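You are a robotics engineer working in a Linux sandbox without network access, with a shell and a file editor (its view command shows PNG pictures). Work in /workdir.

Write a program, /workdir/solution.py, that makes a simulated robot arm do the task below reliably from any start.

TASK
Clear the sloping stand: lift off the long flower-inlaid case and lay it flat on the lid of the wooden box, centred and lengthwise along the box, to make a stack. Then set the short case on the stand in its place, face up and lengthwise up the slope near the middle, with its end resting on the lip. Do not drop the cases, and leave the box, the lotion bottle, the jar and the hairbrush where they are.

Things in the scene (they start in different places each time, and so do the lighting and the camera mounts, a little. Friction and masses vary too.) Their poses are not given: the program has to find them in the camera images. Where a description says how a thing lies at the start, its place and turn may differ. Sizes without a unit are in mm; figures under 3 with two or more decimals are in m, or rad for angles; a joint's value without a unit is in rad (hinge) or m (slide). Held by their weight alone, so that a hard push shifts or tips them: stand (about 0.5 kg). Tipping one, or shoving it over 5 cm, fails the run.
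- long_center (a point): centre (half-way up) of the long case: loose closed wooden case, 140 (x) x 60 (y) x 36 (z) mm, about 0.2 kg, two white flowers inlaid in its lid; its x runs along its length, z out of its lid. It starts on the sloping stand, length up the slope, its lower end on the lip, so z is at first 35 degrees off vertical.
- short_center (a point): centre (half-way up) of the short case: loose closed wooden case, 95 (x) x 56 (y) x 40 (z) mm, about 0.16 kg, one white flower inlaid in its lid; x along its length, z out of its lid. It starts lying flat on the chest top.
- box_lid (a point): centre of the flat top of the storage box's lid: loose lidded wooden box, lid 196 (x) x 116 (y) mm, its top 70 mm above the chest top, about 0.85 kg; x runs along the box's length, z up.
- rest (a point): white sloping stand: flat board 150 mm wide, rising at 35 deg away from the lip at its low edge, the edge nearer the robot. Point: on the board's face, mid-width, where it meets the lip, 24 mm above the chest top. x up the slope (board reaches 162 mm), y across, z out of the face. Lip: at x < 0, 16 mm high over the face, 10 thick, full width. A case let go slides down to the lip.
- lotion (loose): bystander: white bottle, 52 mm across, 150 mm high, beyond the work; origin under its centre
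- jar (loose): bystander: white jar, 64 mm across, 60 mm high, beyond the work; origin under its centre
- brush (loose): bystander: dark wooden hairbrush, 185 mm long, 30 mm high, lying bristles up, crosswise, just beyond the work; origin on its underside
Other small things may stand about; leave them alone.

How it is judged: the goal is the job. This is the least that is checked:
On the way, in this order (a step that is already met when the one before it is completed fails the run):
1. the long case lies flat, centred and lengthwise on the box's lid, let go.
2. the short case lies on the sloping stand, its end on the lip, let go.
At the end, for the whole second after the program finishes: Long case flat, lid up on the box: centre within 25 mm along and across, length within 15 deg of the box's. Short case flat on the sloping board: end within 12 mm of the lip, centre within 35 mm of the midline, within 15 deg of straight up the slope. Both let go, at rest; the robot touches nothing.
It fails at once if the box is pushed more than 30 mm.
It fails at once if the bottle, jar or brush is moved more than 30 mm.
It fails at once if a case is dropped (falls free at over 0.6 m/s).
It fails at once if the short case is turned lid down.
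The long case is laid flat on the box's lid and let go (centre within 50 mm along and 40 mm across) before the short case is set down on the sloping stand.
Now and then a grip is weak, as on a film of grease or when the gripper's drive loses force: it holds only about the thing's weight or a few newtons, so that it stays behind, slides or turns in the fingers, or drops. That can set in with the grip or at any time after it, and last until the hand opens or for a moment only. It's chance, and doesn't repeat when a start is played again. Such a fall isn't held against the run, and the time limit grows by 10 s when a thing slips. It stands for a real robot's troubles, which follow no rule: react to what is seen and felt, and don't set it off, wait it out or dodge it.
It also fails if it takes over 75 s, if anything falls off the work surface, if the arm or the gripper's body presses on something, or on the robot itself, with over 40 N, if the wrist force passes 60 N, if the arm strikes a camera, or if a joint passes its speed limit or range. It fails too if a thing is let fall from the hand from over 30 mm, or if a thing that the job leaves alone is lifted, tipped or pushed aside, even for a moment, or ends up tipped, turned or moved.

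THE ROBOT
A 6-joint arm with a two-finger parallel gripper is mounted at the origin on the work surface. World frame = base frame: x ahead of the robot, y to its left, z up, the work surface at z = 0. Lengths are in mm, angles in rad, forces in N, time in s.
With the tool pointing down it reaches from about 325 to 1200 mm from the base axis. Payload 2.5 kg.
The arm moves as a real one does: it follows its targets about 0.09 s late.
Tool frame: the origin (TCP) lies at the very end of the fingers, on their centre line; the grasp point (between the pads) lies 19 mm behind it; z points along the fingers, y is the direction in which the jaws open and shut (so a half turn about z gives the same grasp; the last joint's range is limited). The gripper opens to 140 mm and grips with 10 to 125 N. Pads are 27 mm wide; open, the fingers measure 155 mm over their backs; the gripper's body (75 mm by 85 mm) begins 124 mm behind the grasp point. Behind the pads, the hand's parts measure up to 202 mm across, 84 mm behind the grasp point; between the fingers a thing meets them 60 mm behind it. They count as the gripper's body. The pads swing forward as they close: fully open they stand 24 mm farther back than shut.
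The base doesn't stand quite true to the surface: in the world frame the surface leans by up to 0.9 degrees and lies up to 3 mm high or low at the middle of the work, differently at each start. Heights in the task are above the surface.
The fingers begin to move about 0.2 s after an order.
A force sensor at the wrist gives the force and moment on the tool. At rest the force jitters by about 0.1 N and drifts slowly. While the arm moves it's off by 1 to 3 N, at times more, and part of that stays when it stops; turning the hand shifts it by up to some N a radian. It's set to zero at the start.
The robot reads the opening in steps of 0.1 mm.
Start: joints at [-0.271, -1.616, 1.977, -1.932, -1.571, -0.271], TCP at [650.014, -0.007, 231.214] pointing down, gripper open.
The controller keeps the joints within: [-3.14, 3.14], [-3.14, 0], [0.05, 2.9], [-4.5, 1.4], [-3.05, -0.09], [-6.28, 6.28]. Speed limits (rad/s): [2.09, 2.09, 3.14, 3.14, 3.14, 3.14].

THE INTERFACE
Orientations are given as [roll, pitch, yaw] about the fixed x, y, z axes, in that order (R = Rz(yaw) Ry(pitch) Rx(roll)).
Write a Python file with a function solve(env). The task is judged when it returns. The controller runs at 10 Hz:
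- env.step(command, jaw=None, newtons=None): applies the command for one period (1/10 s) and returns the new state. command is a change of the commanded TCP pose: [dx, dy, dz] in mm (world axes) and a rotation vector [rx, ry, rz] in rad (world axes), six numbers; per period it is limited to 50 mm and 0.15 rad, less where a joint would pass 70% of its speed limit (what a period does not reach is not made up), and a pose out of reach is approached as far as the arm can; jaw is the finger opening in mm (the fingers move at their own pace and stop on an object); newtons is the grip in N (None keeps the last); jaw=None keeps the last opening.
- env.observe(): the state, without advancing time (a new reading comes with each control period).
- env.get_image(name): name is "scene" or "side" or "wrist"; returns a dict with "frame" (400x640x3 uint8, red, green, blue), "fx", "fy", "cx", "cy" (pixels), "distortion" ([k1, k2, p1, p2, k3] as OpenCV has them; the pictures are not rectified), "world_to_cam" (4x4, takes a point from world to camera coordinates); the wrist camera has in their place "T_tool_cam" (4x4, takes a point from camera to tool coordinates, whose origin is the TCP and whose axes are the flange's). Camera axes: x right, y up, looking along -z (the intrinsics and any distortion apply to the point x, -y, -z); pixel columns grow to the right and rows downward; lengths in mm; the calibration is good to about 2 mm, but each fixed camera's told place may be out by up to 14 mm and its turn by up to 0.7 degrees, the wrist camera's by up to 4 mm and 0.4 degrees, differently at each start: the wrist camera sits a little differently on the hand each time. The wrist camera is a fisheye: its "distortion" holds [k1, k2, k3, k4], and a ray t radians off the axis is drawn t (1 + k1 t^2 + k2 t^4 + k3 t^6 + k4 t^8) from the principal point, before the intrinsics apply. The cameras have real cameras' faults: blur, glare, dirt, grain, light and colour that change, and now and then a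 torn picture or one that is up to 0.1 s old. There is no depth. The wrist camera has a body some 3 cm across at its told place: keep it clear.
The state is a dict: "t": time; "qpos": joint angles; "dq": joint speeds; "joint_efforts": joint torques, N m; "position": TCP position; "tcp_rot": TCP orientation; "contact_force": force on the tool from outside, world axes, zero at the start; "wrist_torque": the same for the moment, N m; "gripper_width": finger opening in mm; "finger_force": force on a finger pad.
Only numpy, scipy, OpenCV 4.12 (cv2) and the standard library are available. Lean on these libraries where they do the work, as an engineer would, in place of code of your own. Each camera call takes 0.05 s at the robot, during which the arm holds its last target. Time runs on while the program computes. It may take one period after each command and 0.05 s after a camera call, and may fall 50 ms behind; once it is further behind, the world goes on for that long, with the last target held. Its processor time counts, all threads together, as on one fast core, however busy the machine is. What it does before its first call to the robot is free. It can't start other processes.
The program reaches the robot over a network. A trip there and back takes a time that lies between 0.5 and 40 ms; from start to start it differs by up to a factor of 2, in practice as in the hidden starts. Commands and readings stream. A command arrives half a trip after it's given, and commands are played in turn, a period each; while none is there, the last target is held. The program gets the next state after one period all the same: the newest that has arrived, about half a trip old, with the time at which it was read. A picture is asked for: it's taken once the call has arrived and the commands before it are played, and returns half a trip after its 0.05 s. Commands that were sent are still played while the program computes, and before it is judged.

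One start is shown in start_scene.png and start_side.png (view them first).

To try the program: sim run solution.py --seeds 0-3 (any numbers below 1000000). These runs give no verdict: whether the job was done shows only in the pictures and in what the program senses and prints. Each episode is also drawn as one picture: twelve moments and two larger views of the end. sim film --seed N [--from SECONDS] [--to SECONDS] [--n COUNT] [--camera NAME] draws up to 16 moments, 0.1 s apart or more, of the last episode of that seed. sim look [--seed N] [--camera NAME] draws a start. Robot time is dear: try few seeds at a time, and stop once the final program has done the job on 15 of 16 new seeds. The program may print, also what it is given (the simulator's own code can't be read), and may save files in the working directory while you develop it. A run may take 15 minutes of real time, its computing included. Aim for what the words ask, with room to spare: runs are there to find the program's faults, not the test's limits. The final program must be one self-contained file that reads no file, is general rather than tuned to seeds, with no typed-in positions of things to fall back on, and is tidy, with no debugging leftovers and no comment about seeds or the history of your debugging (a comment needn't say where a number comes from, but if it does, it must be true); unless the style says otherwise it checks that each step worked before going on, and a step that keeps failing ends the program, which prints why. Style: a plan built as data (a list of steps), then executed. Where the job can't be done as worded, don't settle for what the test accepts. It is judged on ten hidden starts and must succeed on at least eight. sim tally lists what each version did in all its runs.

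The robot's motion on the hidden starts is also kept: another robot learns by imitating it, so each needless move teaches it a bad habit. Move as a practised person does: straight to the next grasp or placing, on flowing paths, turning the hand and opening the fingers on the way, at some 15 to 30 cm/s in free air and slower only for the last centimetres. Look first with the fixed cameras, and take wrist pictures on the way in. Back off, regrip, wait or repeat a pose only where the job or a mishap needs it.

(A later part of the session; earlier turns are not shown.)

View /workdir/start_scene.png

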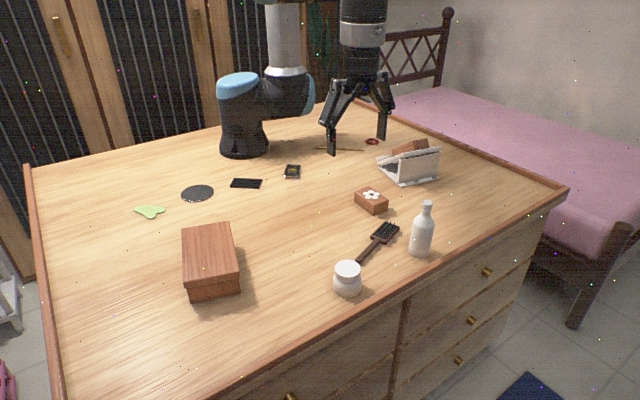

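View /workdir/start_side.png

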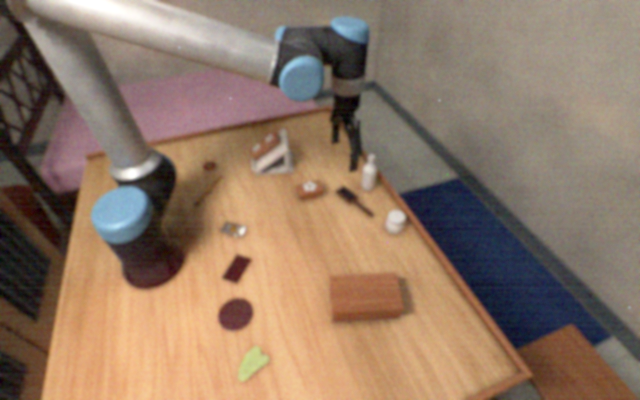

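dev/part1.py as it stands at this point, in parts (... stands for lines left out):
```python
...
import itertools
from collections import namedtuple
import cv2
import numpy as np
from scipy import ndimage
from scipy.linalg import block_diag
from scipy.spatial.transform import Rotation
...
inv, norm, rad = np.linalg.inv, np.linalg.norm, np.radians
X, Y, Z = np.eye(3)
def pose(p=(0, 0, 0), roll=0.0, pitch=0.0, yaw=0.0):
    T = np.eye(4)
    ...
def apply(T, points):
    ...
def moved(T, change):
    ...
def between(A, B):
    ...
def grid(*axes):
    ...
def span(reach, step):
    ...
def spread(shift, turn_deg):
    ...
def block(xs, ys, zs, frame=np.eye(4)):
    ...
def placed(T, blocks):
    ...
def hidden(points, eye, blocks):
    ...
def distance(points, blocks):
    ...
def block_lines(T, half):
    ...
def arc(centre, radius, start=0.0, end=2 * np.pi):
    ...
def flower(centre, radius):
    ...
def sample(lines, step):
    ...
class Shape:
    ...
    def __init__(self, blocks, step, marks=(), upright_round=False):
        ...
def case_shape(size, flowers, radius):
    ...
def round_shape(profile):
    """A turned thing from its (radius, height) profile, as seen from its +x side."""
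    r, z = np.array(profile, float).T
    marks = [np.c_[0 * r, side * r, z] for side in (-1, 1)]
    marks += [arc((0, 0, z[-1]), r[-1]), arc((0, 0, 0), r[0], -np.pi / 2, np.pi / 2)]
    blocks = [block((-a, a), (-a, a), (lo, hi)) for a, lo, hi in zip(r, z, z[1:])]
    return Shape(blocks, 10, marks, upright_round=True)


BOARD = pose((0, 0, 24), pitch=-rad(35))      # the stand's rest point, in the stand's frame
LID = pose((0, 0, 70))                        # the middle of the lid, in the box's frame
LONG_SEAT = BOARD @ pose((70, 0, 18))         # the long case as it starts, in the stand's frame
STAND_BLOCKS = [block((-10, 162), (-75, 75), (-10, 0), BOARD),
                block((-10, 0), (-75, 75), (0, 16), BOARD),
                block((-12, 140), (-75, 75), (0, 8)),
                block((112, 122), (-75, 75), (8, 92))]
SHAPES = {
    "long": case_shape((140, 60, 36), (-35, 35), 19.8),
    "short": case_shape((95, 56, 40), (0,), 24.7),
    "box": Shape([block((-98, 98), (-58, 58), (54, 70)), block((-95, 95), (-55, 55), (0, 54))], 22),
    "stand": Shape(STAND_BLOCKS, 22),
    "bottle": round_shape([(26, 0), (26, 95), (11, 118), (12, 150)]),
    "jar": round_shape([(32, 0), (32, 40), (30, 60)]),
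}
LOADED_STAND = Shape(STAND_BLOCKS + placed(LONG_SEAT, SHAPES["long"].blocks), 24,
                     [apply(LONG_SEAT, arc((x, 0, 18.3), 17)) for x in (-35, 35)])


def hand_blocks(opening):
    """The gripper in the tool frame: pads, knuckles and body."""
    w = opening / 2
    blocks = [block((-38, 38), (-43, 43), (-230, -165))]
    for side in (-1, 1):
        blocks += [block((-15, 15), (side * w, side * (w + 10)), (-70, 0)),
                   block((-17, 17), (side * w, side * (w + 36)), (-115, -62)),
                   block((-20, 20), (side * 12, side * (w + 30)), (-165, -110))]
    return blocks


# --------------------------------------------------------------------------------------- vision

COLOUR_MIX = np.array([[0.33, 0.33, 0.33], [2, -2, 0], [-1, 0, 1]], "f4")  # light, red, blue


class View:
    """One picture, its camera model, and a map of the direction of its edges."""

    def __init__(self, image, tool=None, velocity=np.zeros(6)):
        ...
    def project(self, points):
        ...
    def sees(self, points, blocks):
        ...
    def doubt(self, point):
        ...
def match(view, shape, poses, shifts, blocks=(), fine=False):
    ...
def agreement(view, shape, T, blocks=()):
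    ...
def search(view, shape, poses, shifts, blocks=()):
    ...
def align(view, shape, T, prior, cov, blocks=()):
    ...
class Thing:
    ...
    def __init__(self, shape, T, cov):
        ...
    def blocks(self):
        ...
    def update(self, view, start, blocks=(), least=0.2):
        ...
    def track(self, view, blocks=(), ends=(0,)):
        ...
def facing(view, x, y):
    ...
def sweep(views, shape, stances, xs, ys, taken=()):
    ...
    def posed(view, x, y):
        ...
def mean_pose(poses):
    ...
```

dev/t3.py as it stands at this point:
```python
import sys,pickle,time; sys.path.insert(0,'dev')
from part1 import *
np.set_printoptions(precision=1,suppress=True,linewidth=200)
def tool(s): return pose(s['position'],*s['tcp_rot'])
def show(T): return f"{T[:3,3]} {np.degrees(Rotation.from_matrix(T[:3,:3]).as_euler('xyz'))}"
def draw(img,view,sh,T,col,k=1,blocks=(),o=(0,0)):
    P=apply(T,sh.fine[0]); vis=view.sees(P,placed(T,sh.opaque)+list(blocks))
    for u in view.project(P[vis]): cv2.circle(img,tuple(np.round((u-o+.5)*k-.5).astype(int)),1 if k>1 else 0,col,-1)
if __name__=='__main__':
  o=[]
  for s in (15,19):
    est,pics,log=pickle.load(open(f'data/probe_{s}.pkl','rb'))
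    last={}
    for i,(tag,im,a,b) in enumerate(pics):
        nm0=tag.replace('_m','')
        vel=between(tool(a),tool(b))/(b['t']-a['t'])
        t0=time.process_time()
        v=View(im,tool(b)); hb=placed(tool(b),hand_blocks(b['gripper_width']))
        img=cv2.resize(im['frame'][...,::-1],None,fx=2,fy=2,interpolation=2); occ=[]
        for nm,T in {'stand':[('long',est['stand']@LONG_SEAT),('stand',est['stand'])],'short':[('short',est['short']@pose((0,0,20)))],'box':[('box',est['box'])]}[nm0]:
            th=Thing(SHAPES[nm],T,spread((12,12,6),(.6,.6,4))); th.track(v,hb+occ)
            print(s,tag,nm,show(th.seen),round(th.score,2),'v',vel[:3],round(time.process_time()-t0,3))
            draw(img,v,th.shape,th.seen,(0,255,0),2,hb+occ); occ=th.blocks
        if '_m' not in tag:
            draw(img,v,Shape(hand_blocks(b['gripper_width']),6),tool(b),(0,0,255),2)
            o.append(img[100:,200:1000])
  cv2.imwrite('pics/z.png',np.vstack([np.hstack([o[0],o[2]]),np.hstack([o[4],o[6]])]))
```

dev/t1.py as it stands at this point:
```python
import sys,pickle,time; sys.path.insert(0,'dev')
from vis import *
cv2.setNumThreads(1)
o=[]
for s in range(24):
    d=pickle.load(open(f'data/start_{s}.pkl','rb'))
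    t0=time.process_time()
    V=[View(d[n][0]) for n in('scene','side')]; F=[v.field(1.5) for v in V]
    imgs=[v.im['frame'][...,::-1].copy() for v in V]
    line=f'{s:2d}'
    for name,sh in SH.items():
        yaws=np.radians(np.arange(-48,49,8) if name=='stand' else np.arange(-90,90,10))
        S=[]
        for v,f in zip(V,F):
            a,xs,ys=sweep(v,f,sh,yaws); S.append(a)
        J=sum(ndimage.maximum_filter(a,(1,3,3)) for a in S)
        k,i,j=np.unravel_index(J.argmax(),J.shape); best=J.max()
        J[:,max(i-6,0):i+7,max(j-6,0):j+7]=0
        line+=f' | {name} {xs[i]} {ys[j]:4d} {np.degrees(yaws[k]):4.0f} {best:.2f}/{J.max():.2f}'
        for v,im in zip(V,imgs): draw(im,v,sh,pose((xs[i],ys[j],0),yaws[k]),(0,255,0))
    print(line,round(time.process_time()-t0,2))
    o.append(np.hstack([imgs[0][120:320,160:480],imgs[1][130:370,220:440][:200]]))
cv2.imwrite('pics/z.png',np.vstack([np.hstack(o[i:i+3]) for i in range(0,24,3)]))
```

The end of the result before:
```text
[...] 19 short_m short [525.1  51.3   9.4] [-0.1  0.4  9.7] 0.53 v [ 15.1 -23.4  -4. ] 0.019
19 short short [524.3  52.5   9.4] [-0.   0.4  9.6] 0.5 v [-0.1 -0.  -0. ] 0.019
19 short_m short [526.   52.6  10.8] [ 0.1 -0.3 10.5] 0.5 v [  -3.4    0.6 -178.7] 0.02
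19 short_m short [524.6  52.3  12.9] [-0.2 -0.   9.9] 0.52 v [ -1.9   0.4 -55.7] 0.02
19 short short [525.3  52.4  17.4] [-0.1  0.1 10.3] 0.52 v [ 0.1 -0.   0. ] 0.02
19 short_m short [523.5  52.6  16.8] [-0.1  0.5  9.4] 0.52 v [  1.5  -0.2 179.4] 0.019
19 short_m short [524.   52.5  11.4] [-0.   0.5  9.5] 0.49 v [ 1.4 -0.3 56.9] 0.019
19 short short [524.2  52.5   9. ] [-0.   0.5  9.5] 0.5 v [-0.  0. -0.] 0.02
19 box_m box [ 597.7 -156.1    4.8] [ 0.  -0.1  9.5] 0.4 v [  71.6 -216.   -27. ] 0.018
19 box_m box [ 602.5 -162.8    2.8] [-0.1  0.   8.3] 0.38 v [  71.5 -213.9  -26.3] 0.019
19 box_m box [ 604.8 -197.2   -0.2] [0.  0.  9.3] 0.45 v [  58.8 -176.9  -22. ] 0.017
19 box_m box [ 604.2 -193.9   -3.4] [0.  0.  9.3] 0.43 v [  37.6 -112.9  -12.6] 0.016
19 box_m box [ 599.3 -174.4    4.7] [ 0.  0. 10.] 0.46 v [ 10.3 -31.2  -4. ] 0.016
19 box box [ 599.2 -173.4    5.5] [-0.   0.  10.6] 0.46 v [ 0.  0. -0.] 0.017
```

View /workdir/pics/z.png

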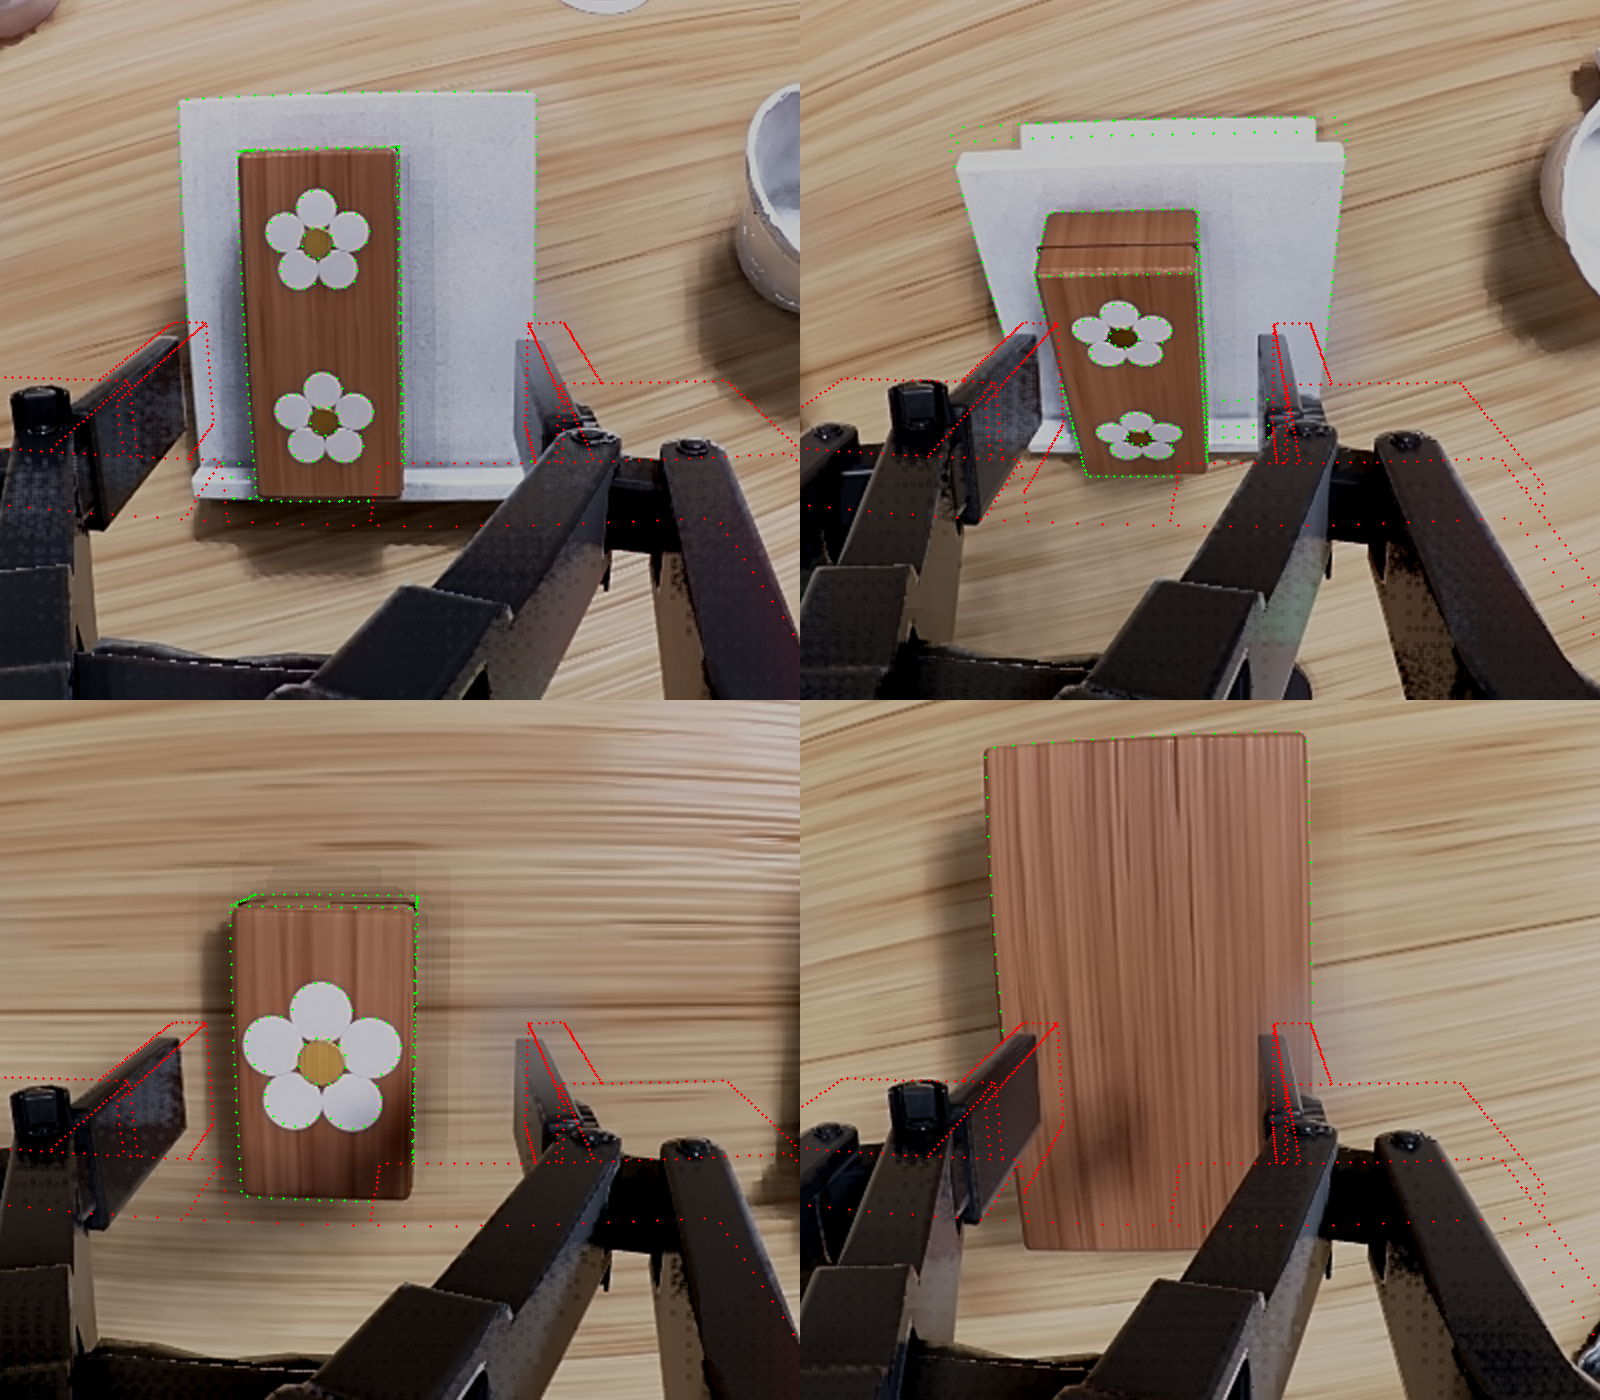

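```bash
cd /workdir; python3 - <<'E'
import re
s=open('dev/part1.py').read()
a=s.index('def hand_blocks'); b=s.index('# ---',a)
s=s[:a]+'''def hand_blocks(opening):
    """The gripper in the tool frame: the two pads first, then the links and the body."""
    w = opening / 2
    swing = np.arcsin((w - 5) / 100)
    back = 100 * (1 - np.cos(swing))
    blocks = [block((-13.5, 13.5), (side * w, side * (w + 7.5)), (-65 - back, -back))
              for side in (-1, 1)]
    for side in (-1, 1):
        link = pose((0, side * 13, -165), roll=-side * swing)
        blocks += [block((-19, 19), (-side * 7, side * 42), (0, 106), link)]
    return blocks + [block((-34, 34), (-43, 43), (-230, -172))]


'''+s[b:]
open('dev/part1.py','w').write(s)
E
cat > dev/t4.py <<'E'
import sys; sys.path.insert(0,'dev')
from t3 import *
from scipy.optimize import minimize
data=[]
for s in (15,19):
    est,pics,log=pickle.load(open(f'data/probe_{s}.pkl','rb'))
    r=[p for p in pics if '_m' not in p[0]]
    T=None
    for i in (0,2,3):
        tag,im,a,b=r[i]; v=View(im,tool(b)); hb=placed(tool(b),hand_blocks(b['gripper_width']))
        if T is None:
            th=Thing(SHAPES['long'],est['stand']@LONG_SEAT,spread((12,12,6),(.6,.6,4))); th.track(v,hb); L=th.seen
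            st=Thing(SHAPES['stand'],L@inv(LONG_SEAT),spread((12,12,1),(.3,.3,.5))); st.track(v,hb+th.blocks); T=st.seen
            print(show(inv(T@LONG_SEAT)@L))
        data.append((v,T,hb+th.blocks))
for s,(x,y,a) in {0:(516,-272,-24),6:(548,-264,-8),12:(516,216,-8),18:(604,296,-8),21:(532,-280,-16),23:(572,-240,-16),16:(532,304,0),2:(476,-200,-16),4:(516,-336,-16)}.items():
    d=pickle.load(open(f'data/start_{s}.pkl','rb')); v=View(d['wrist'][0],tool(d['s'])); hb=placed(v.tool,hand_blocks(140))
    st=Thing(SHAPES['stand'],pose((x,y,0),yaw=rad(a)),spread((12,12,4),(.6,.6,4))); st.track(v,hb+placed(st.T@LONG_SEAT,SHAPES['long'].blocks))
    data.append((v,st.seen,hb+placed(st.T@LONG_SEAT,SHAPES['long'].blocks)))
def mk(p): return Shape([block((-p[7], 162), (-75, 75), (-p[0], 0), BOARD),block((-10, 0), (-75, 75), (0, 16), BOARD),block((p[1], p[2]), (-75, 75), (0, p[3])),block((p[4], p[5]), (-75, 75), (p[3], p[6]))],22)
p=np.array([10,-12,140,8,112,122,92,10.])
for it in range(4):
    for k in (2,3,4,5,0,1,6,7):
        c=p[k]+np.arange(-8,8.1,1 if it<2 else .5)*(1 if it<2 else .5); c=c[c>2] if k in(0,3,7) else c
        sc=[]
        for x in c:
            q=p.copy(); q[k]=x; sh=mk(q); sc.append(np.mean([agreement(v,sh,T,o) for v,T,o in data]))
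        p[k]=c[np.argmax(sc)]
    sh=mk(p); print(p,max(sc))
    data=[(v,align(v,sh,T,T,spread(3 if i>5 else 1,1 if i>5 else .3),o)[0],o) for i,(v,T,o) in enumerate(data)]
o=[]
for v,T,b in [data[i] for i in (0,1,2,5,7,8,9,11,12)]:
    c=v.project(apply(T,np.array([[60,0,50.]])))[0].astype(int); c=np.clip(c-110,0,[420,180])
    img=cv2.resize((255*(v.rgb[c[1]:c[1]+220,c[0]:c[0]+220,::-1]/220)**.7).clip(0,255).astype('u1'),None,fx=2.5,fy=2.5,interpolation=2)
    draw(img,v,sh,T,(0,255,0),2.5,b,c); o.append(img)
cv2.imwrite('pics/z.png',np.vstack([np.hstack(o[i:i+3]) for i in (0,3,6)]))
# pads
o=[]
for s in range(24):
    d=pickle.load(open(f'data/start_{s}.pkl','rb')); v=View(d['wrist'][0],np.eye(4)); o.append(v.rgb/v.rgb.mean())
img=cv2.resize((np.median(o,0)**.6*150).clip(0,255).astype('u1')[...,::-1],None,fx=2.5,fy=2.5,interpolation=2)
draw(img,v,Shape(hand_blocks(140),9),np.eye(4),(0,0,255),2.5)
i2=[]
for i,w in ((0,90),(1,60)):
    v=data[i][0]; im=cv2.resize(v.rgb[...,::-1].astype('u1'),None,fx=2.5,fy=2.5); draw(im,v,Shape(hand_blocks(w),9),v.tool,(0,0,255),2.5); i2.append(im[500:])
cv2.imwrite('pics/z2.png',np.vstack([img[500:]]+i2))
E
export OMP_NUM_THREADS=1 OPENBLAS_NUM_THREADS=1; python3 dev/t4.py
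```

View /workdir/pics/z.png

View /workdir/pics/z2.png

```text
[-0.7 11.6  1.3] [ 0.1 -0.1 -0. ]
[-1.1 17.8  1.7] [0.1 0.3 0.2]
[ 10. -12. 141.   3. 120. 123.  92.  16.] 0.4095136
[ 11. -12. 141.   3. 122. 123.  91.   9.] 0.44045907
[ 11.  -12.2 141.8   3.  123.8 122.8  93.5  10.2] 0.4451579
[ 11.  -12.2 142.8   2.2 124.5 123.8  92.8  12.2] 0.44375476
```

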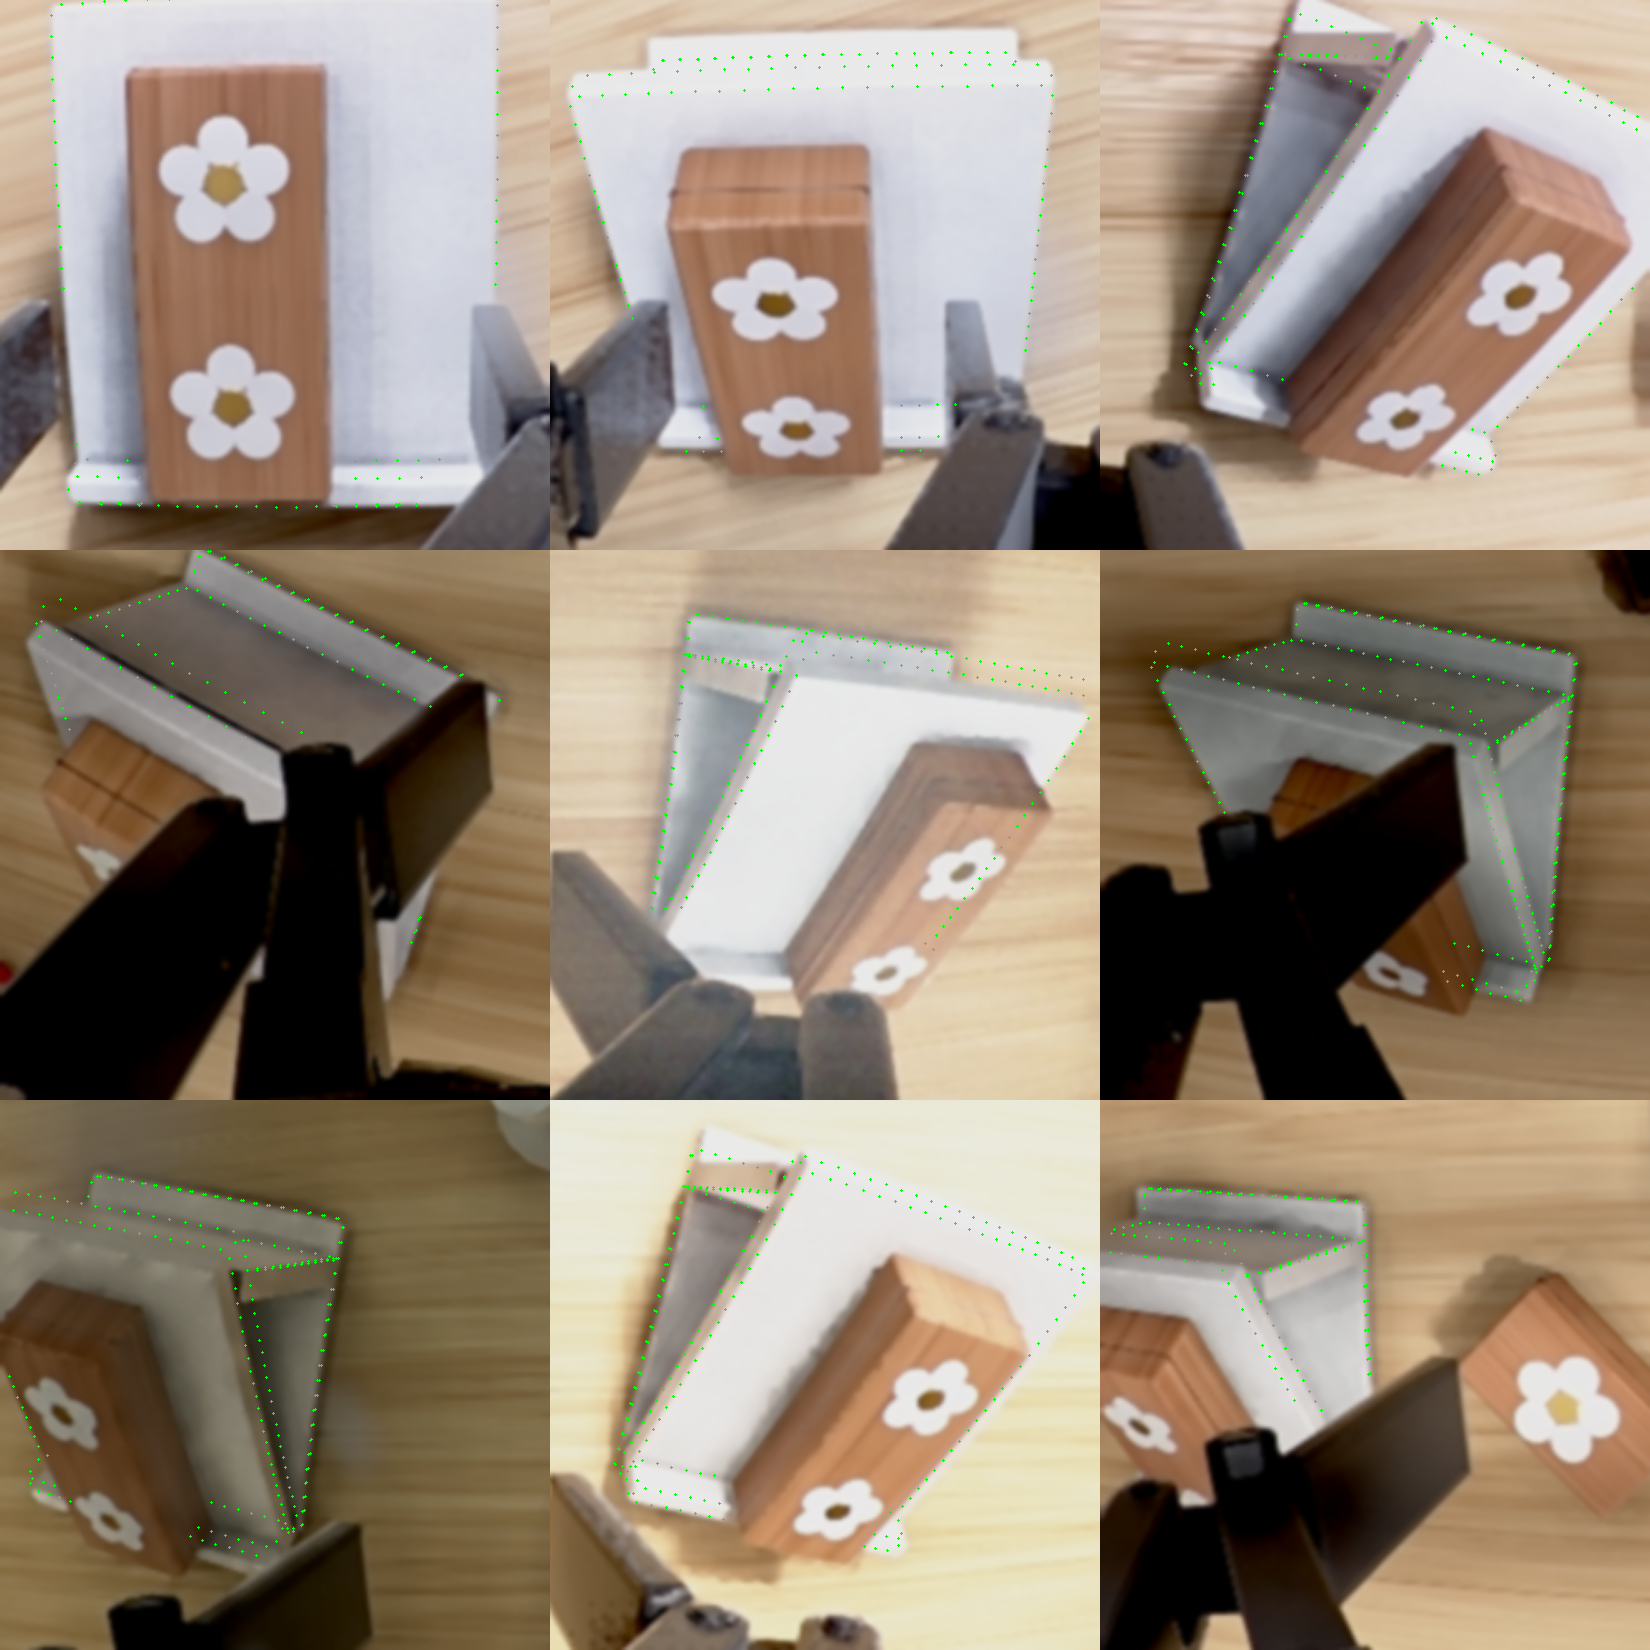

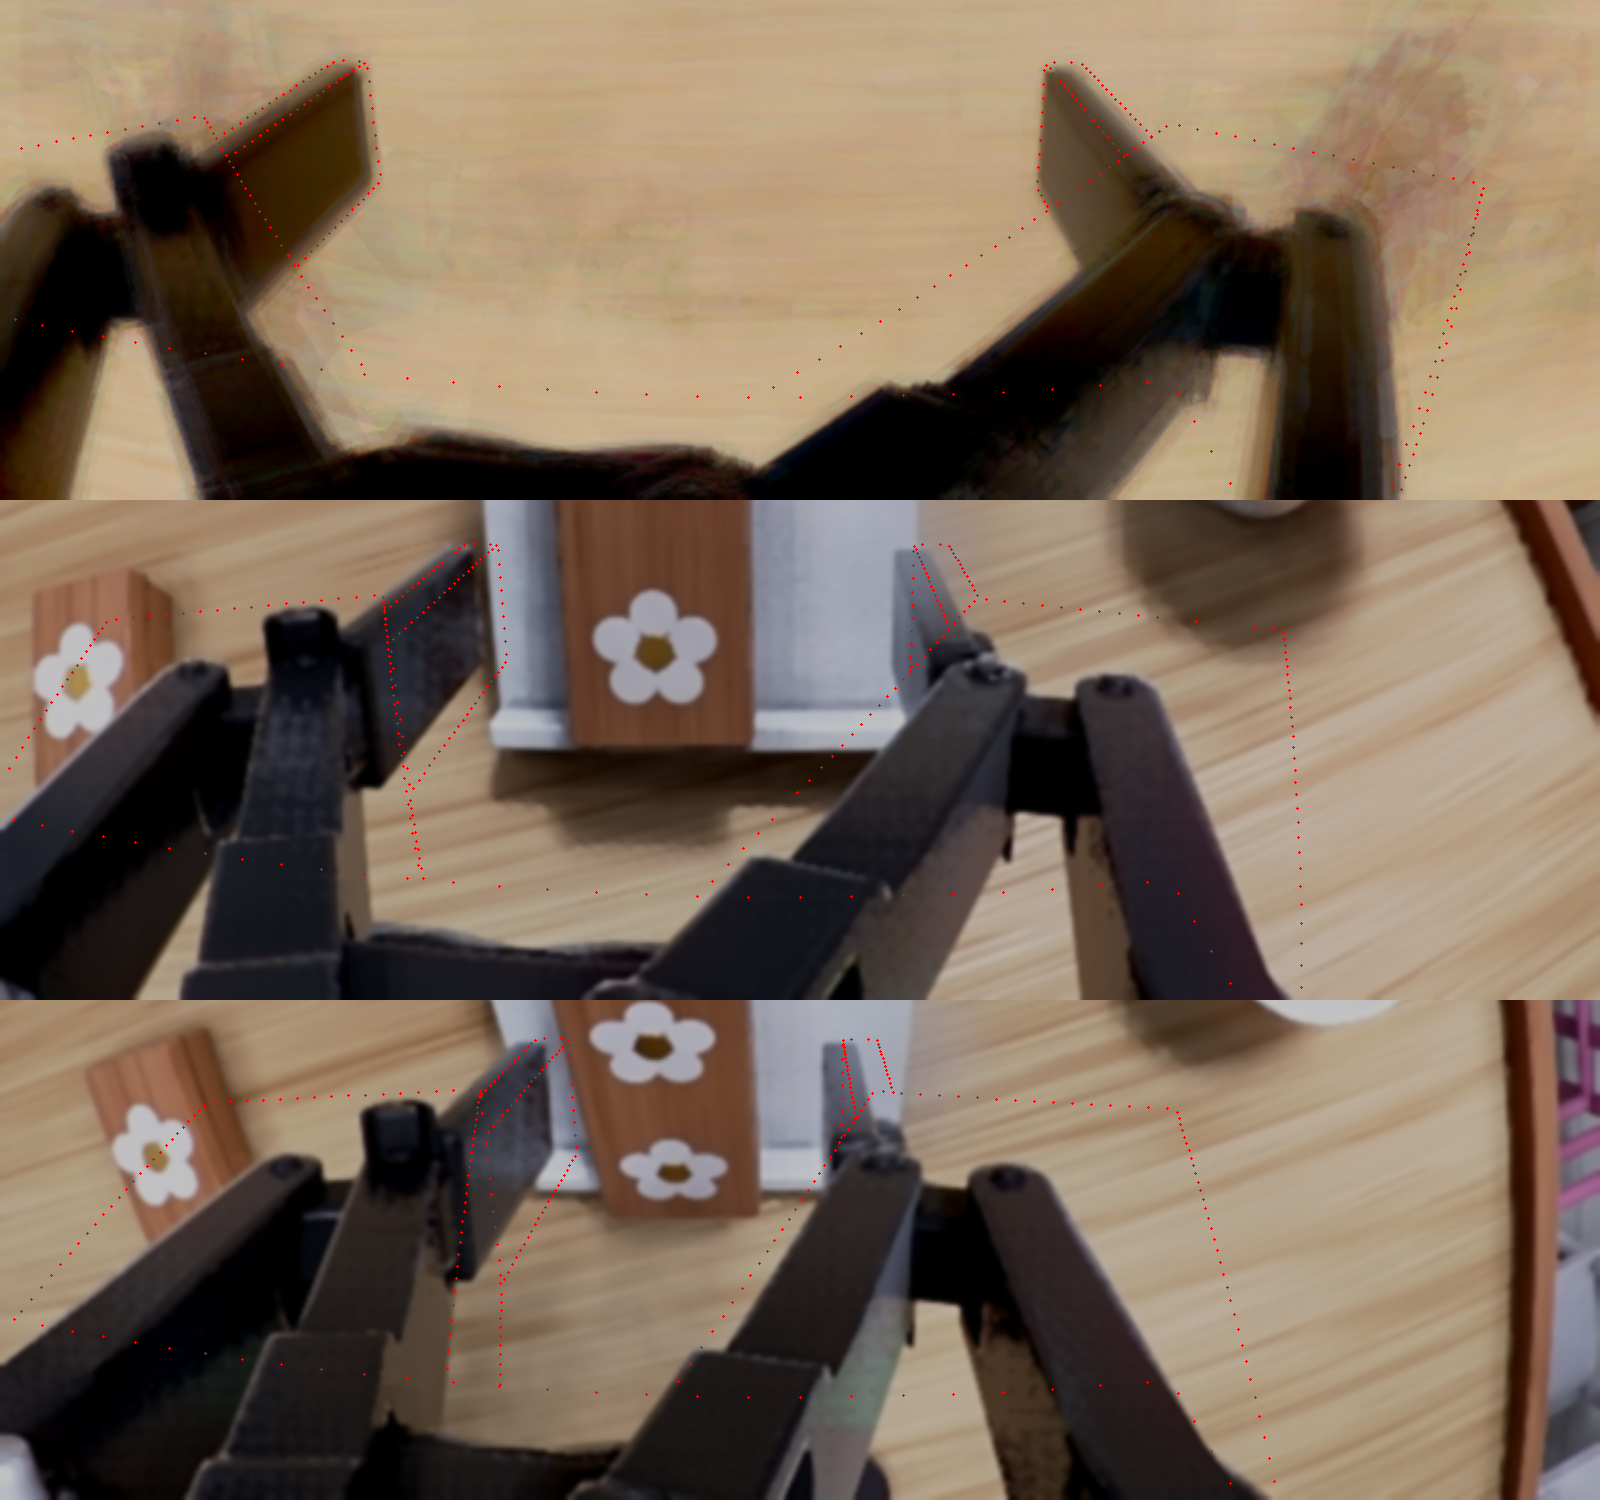

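```bash
cd /workdir; sed -i 's/block((-19, 19), (-side \* 7, side \* 42), (0, 106), link)/block((-16, 16), (-side * 4, side * 38), (0, 98), link)/; s/block((-34, 34), (-43, 43), (-230, -172))/block((-31, 31), (-43, 43), (-230, -176))/; s/block((-12, 140), (-75, 75), (0, 8))/block((-12, 153), (-75, 75), (0, 6))/; s/block((112, 122), (-75, 75), (8, 92))/block((121, 133), (-75, 75), (6, 96))/' dev/part1.py
sed -i 's/p=np.array(\[10,-12,140,8,112,122,92,10.\])/p=np.array([11,-12,153,6,121,133,96,10.])/; s/np.arange(-8,8.1,1 if it<2 else .5)/np.arange(-5,5.1,1 if it<2 else .5)/' dev/t4.py
export OMP_NUM_THREADS=1 OPENBLAS_NUM_THREADS=1; python3 dev/t4.py
cat > dev/t5.py <<'E'
import sys; sys.path.insert(0,'dev')
from t3 import *
hb=hand_blocks(140); sh=Shape(hb[:2],6); A=[]
for s in range(24):
    d=pickle.load(open(f'data/start_{s}.pkl','rb')); r=[]
    for im in d['wrist']:
        v=View(im,np.eye(4))
        T=search(v,sh,[np.eye(4)],grid(span(6,1),span(6,1),span(4,2)),hb[2:])
        T,c=align(v,sh,T,np.eye(4),spread(2.5,.2),hb[2:]); r.append(f'{T[:3,3]} {agreement(v,sh,T,hb[2:]):.2f}'); A.append(T[:3,3])
    print(s,*r)
print(np.mean(A,0),np.std(A,0))
E
python3 dev/t5.py
```

View /workdir/pics/z.png

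```text
[-0.7 11.6  1.2] [ 0.1 -0.1 -0. ]
[-1.  17.8  1.5] [0.1 0.2 0.2]
[ 10. -12. 152.   3. 121. 134.  94.   7.] 0.44329903
[ 11. -12. 152.   3. 121. 134.  98.   4.] 0.46980712
[ 11.  -12.2 152.    2.2 121.8 134.   97.5   6.5] 0.47749874
[ 11.  -12.2 152.2   2.2 121.8 134.   95.5   6.5] 0.47851685
0 [-2.7  0.2 -2.4] 0.46 [-2.4 -0.1 -1.9] 0.46
1 [-1.9 -3.4 -1.1] 0.55 [-1.9 -3.4 -1.1] 0.54
2 [-2.9 -0.3  0.7] 0.47 [-2.9 -0.3  0.7] 0.47
3 [ 0.  -0.9 -2.3] 0.55 [ 0.  -0.9 -2.3] 0.55
4 [ 1.  -1.   2.2] 0.48 [ 1.  -1.   2.1] 0.48
5 [ 2.8 -0.   1.6] 0.43 [ 2.8 -0.   1.6] 0.43
6 [-0.  -0.2 -4. ] 0.40 [ 0.1 -0.2 -4.1] 0.40
7 [-0.5 -1.8 -1.3] 0.54 [-0.6 -1.8 -1.3] 0.54
8 [-1.4 -2.  -1.3] 0.45 [-1.4 -2.  -1.3] 0.46
9 [-0.2  0.9 -1.1] 0.49 [-0.   0.7 -0.8] 0.51
10 [-2.3 -3.5  0.7] 0.50 [-2.3 -3.5  0.7] 0.50
11 [-3.2  0.4  0.7] 0.41 [-3.2  0.4  0.7] 0.41
12 [ 1.1 -1.6 -2.7] 0.45 [ 2.2 -1.3 -3.2] 0.38
13 [ 0.3  1.2 -1.8] 0.46 [ 0.3  1.2 -1.8] 0.46
14 [-1.3 -0.2 -1.3] 0.51 [-1.3 -0.2 -1.3] 0.51
15 [ 0.3 -4.7 -3.6] 0.50 [ 0.3 -4.7 -3.6] 0.50
16 [-2.5 -1.5 -2.5] 0.45 [-2.5 -1.5 -2.5] 0.46
17 [ 2.1 -1.7 -2. ] 0.46 [ 2.2 -1.8 -1.8] 0.45
18 [-2.  -1.1 -2.2] 0.39 [-2.  -1.2 -2.2] 0.39
19 [-0.8 -3.8  1.3] 0.44 [-1.  -3.7  1.3] 0.40
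20 [ 0.1 -1.1 -1.9] 0.43 [ 0.1 -1.1 -1.9] 0.43
21 [ 1.3 -0.9 -1. ] 0.46 [ 1.3 -0.9 -0.9] 0.47
22 [-1.2 -0.3  1.2] 0.50 [-1.2 -0.3  1.2] 0.49
23 [-1.6 -0.2 -4.3] 0.49 [-1.7 -0.2 -4.3] 0.48
[-0.6 -1.2 -1.2] [1.6 1.4 1.8]
```

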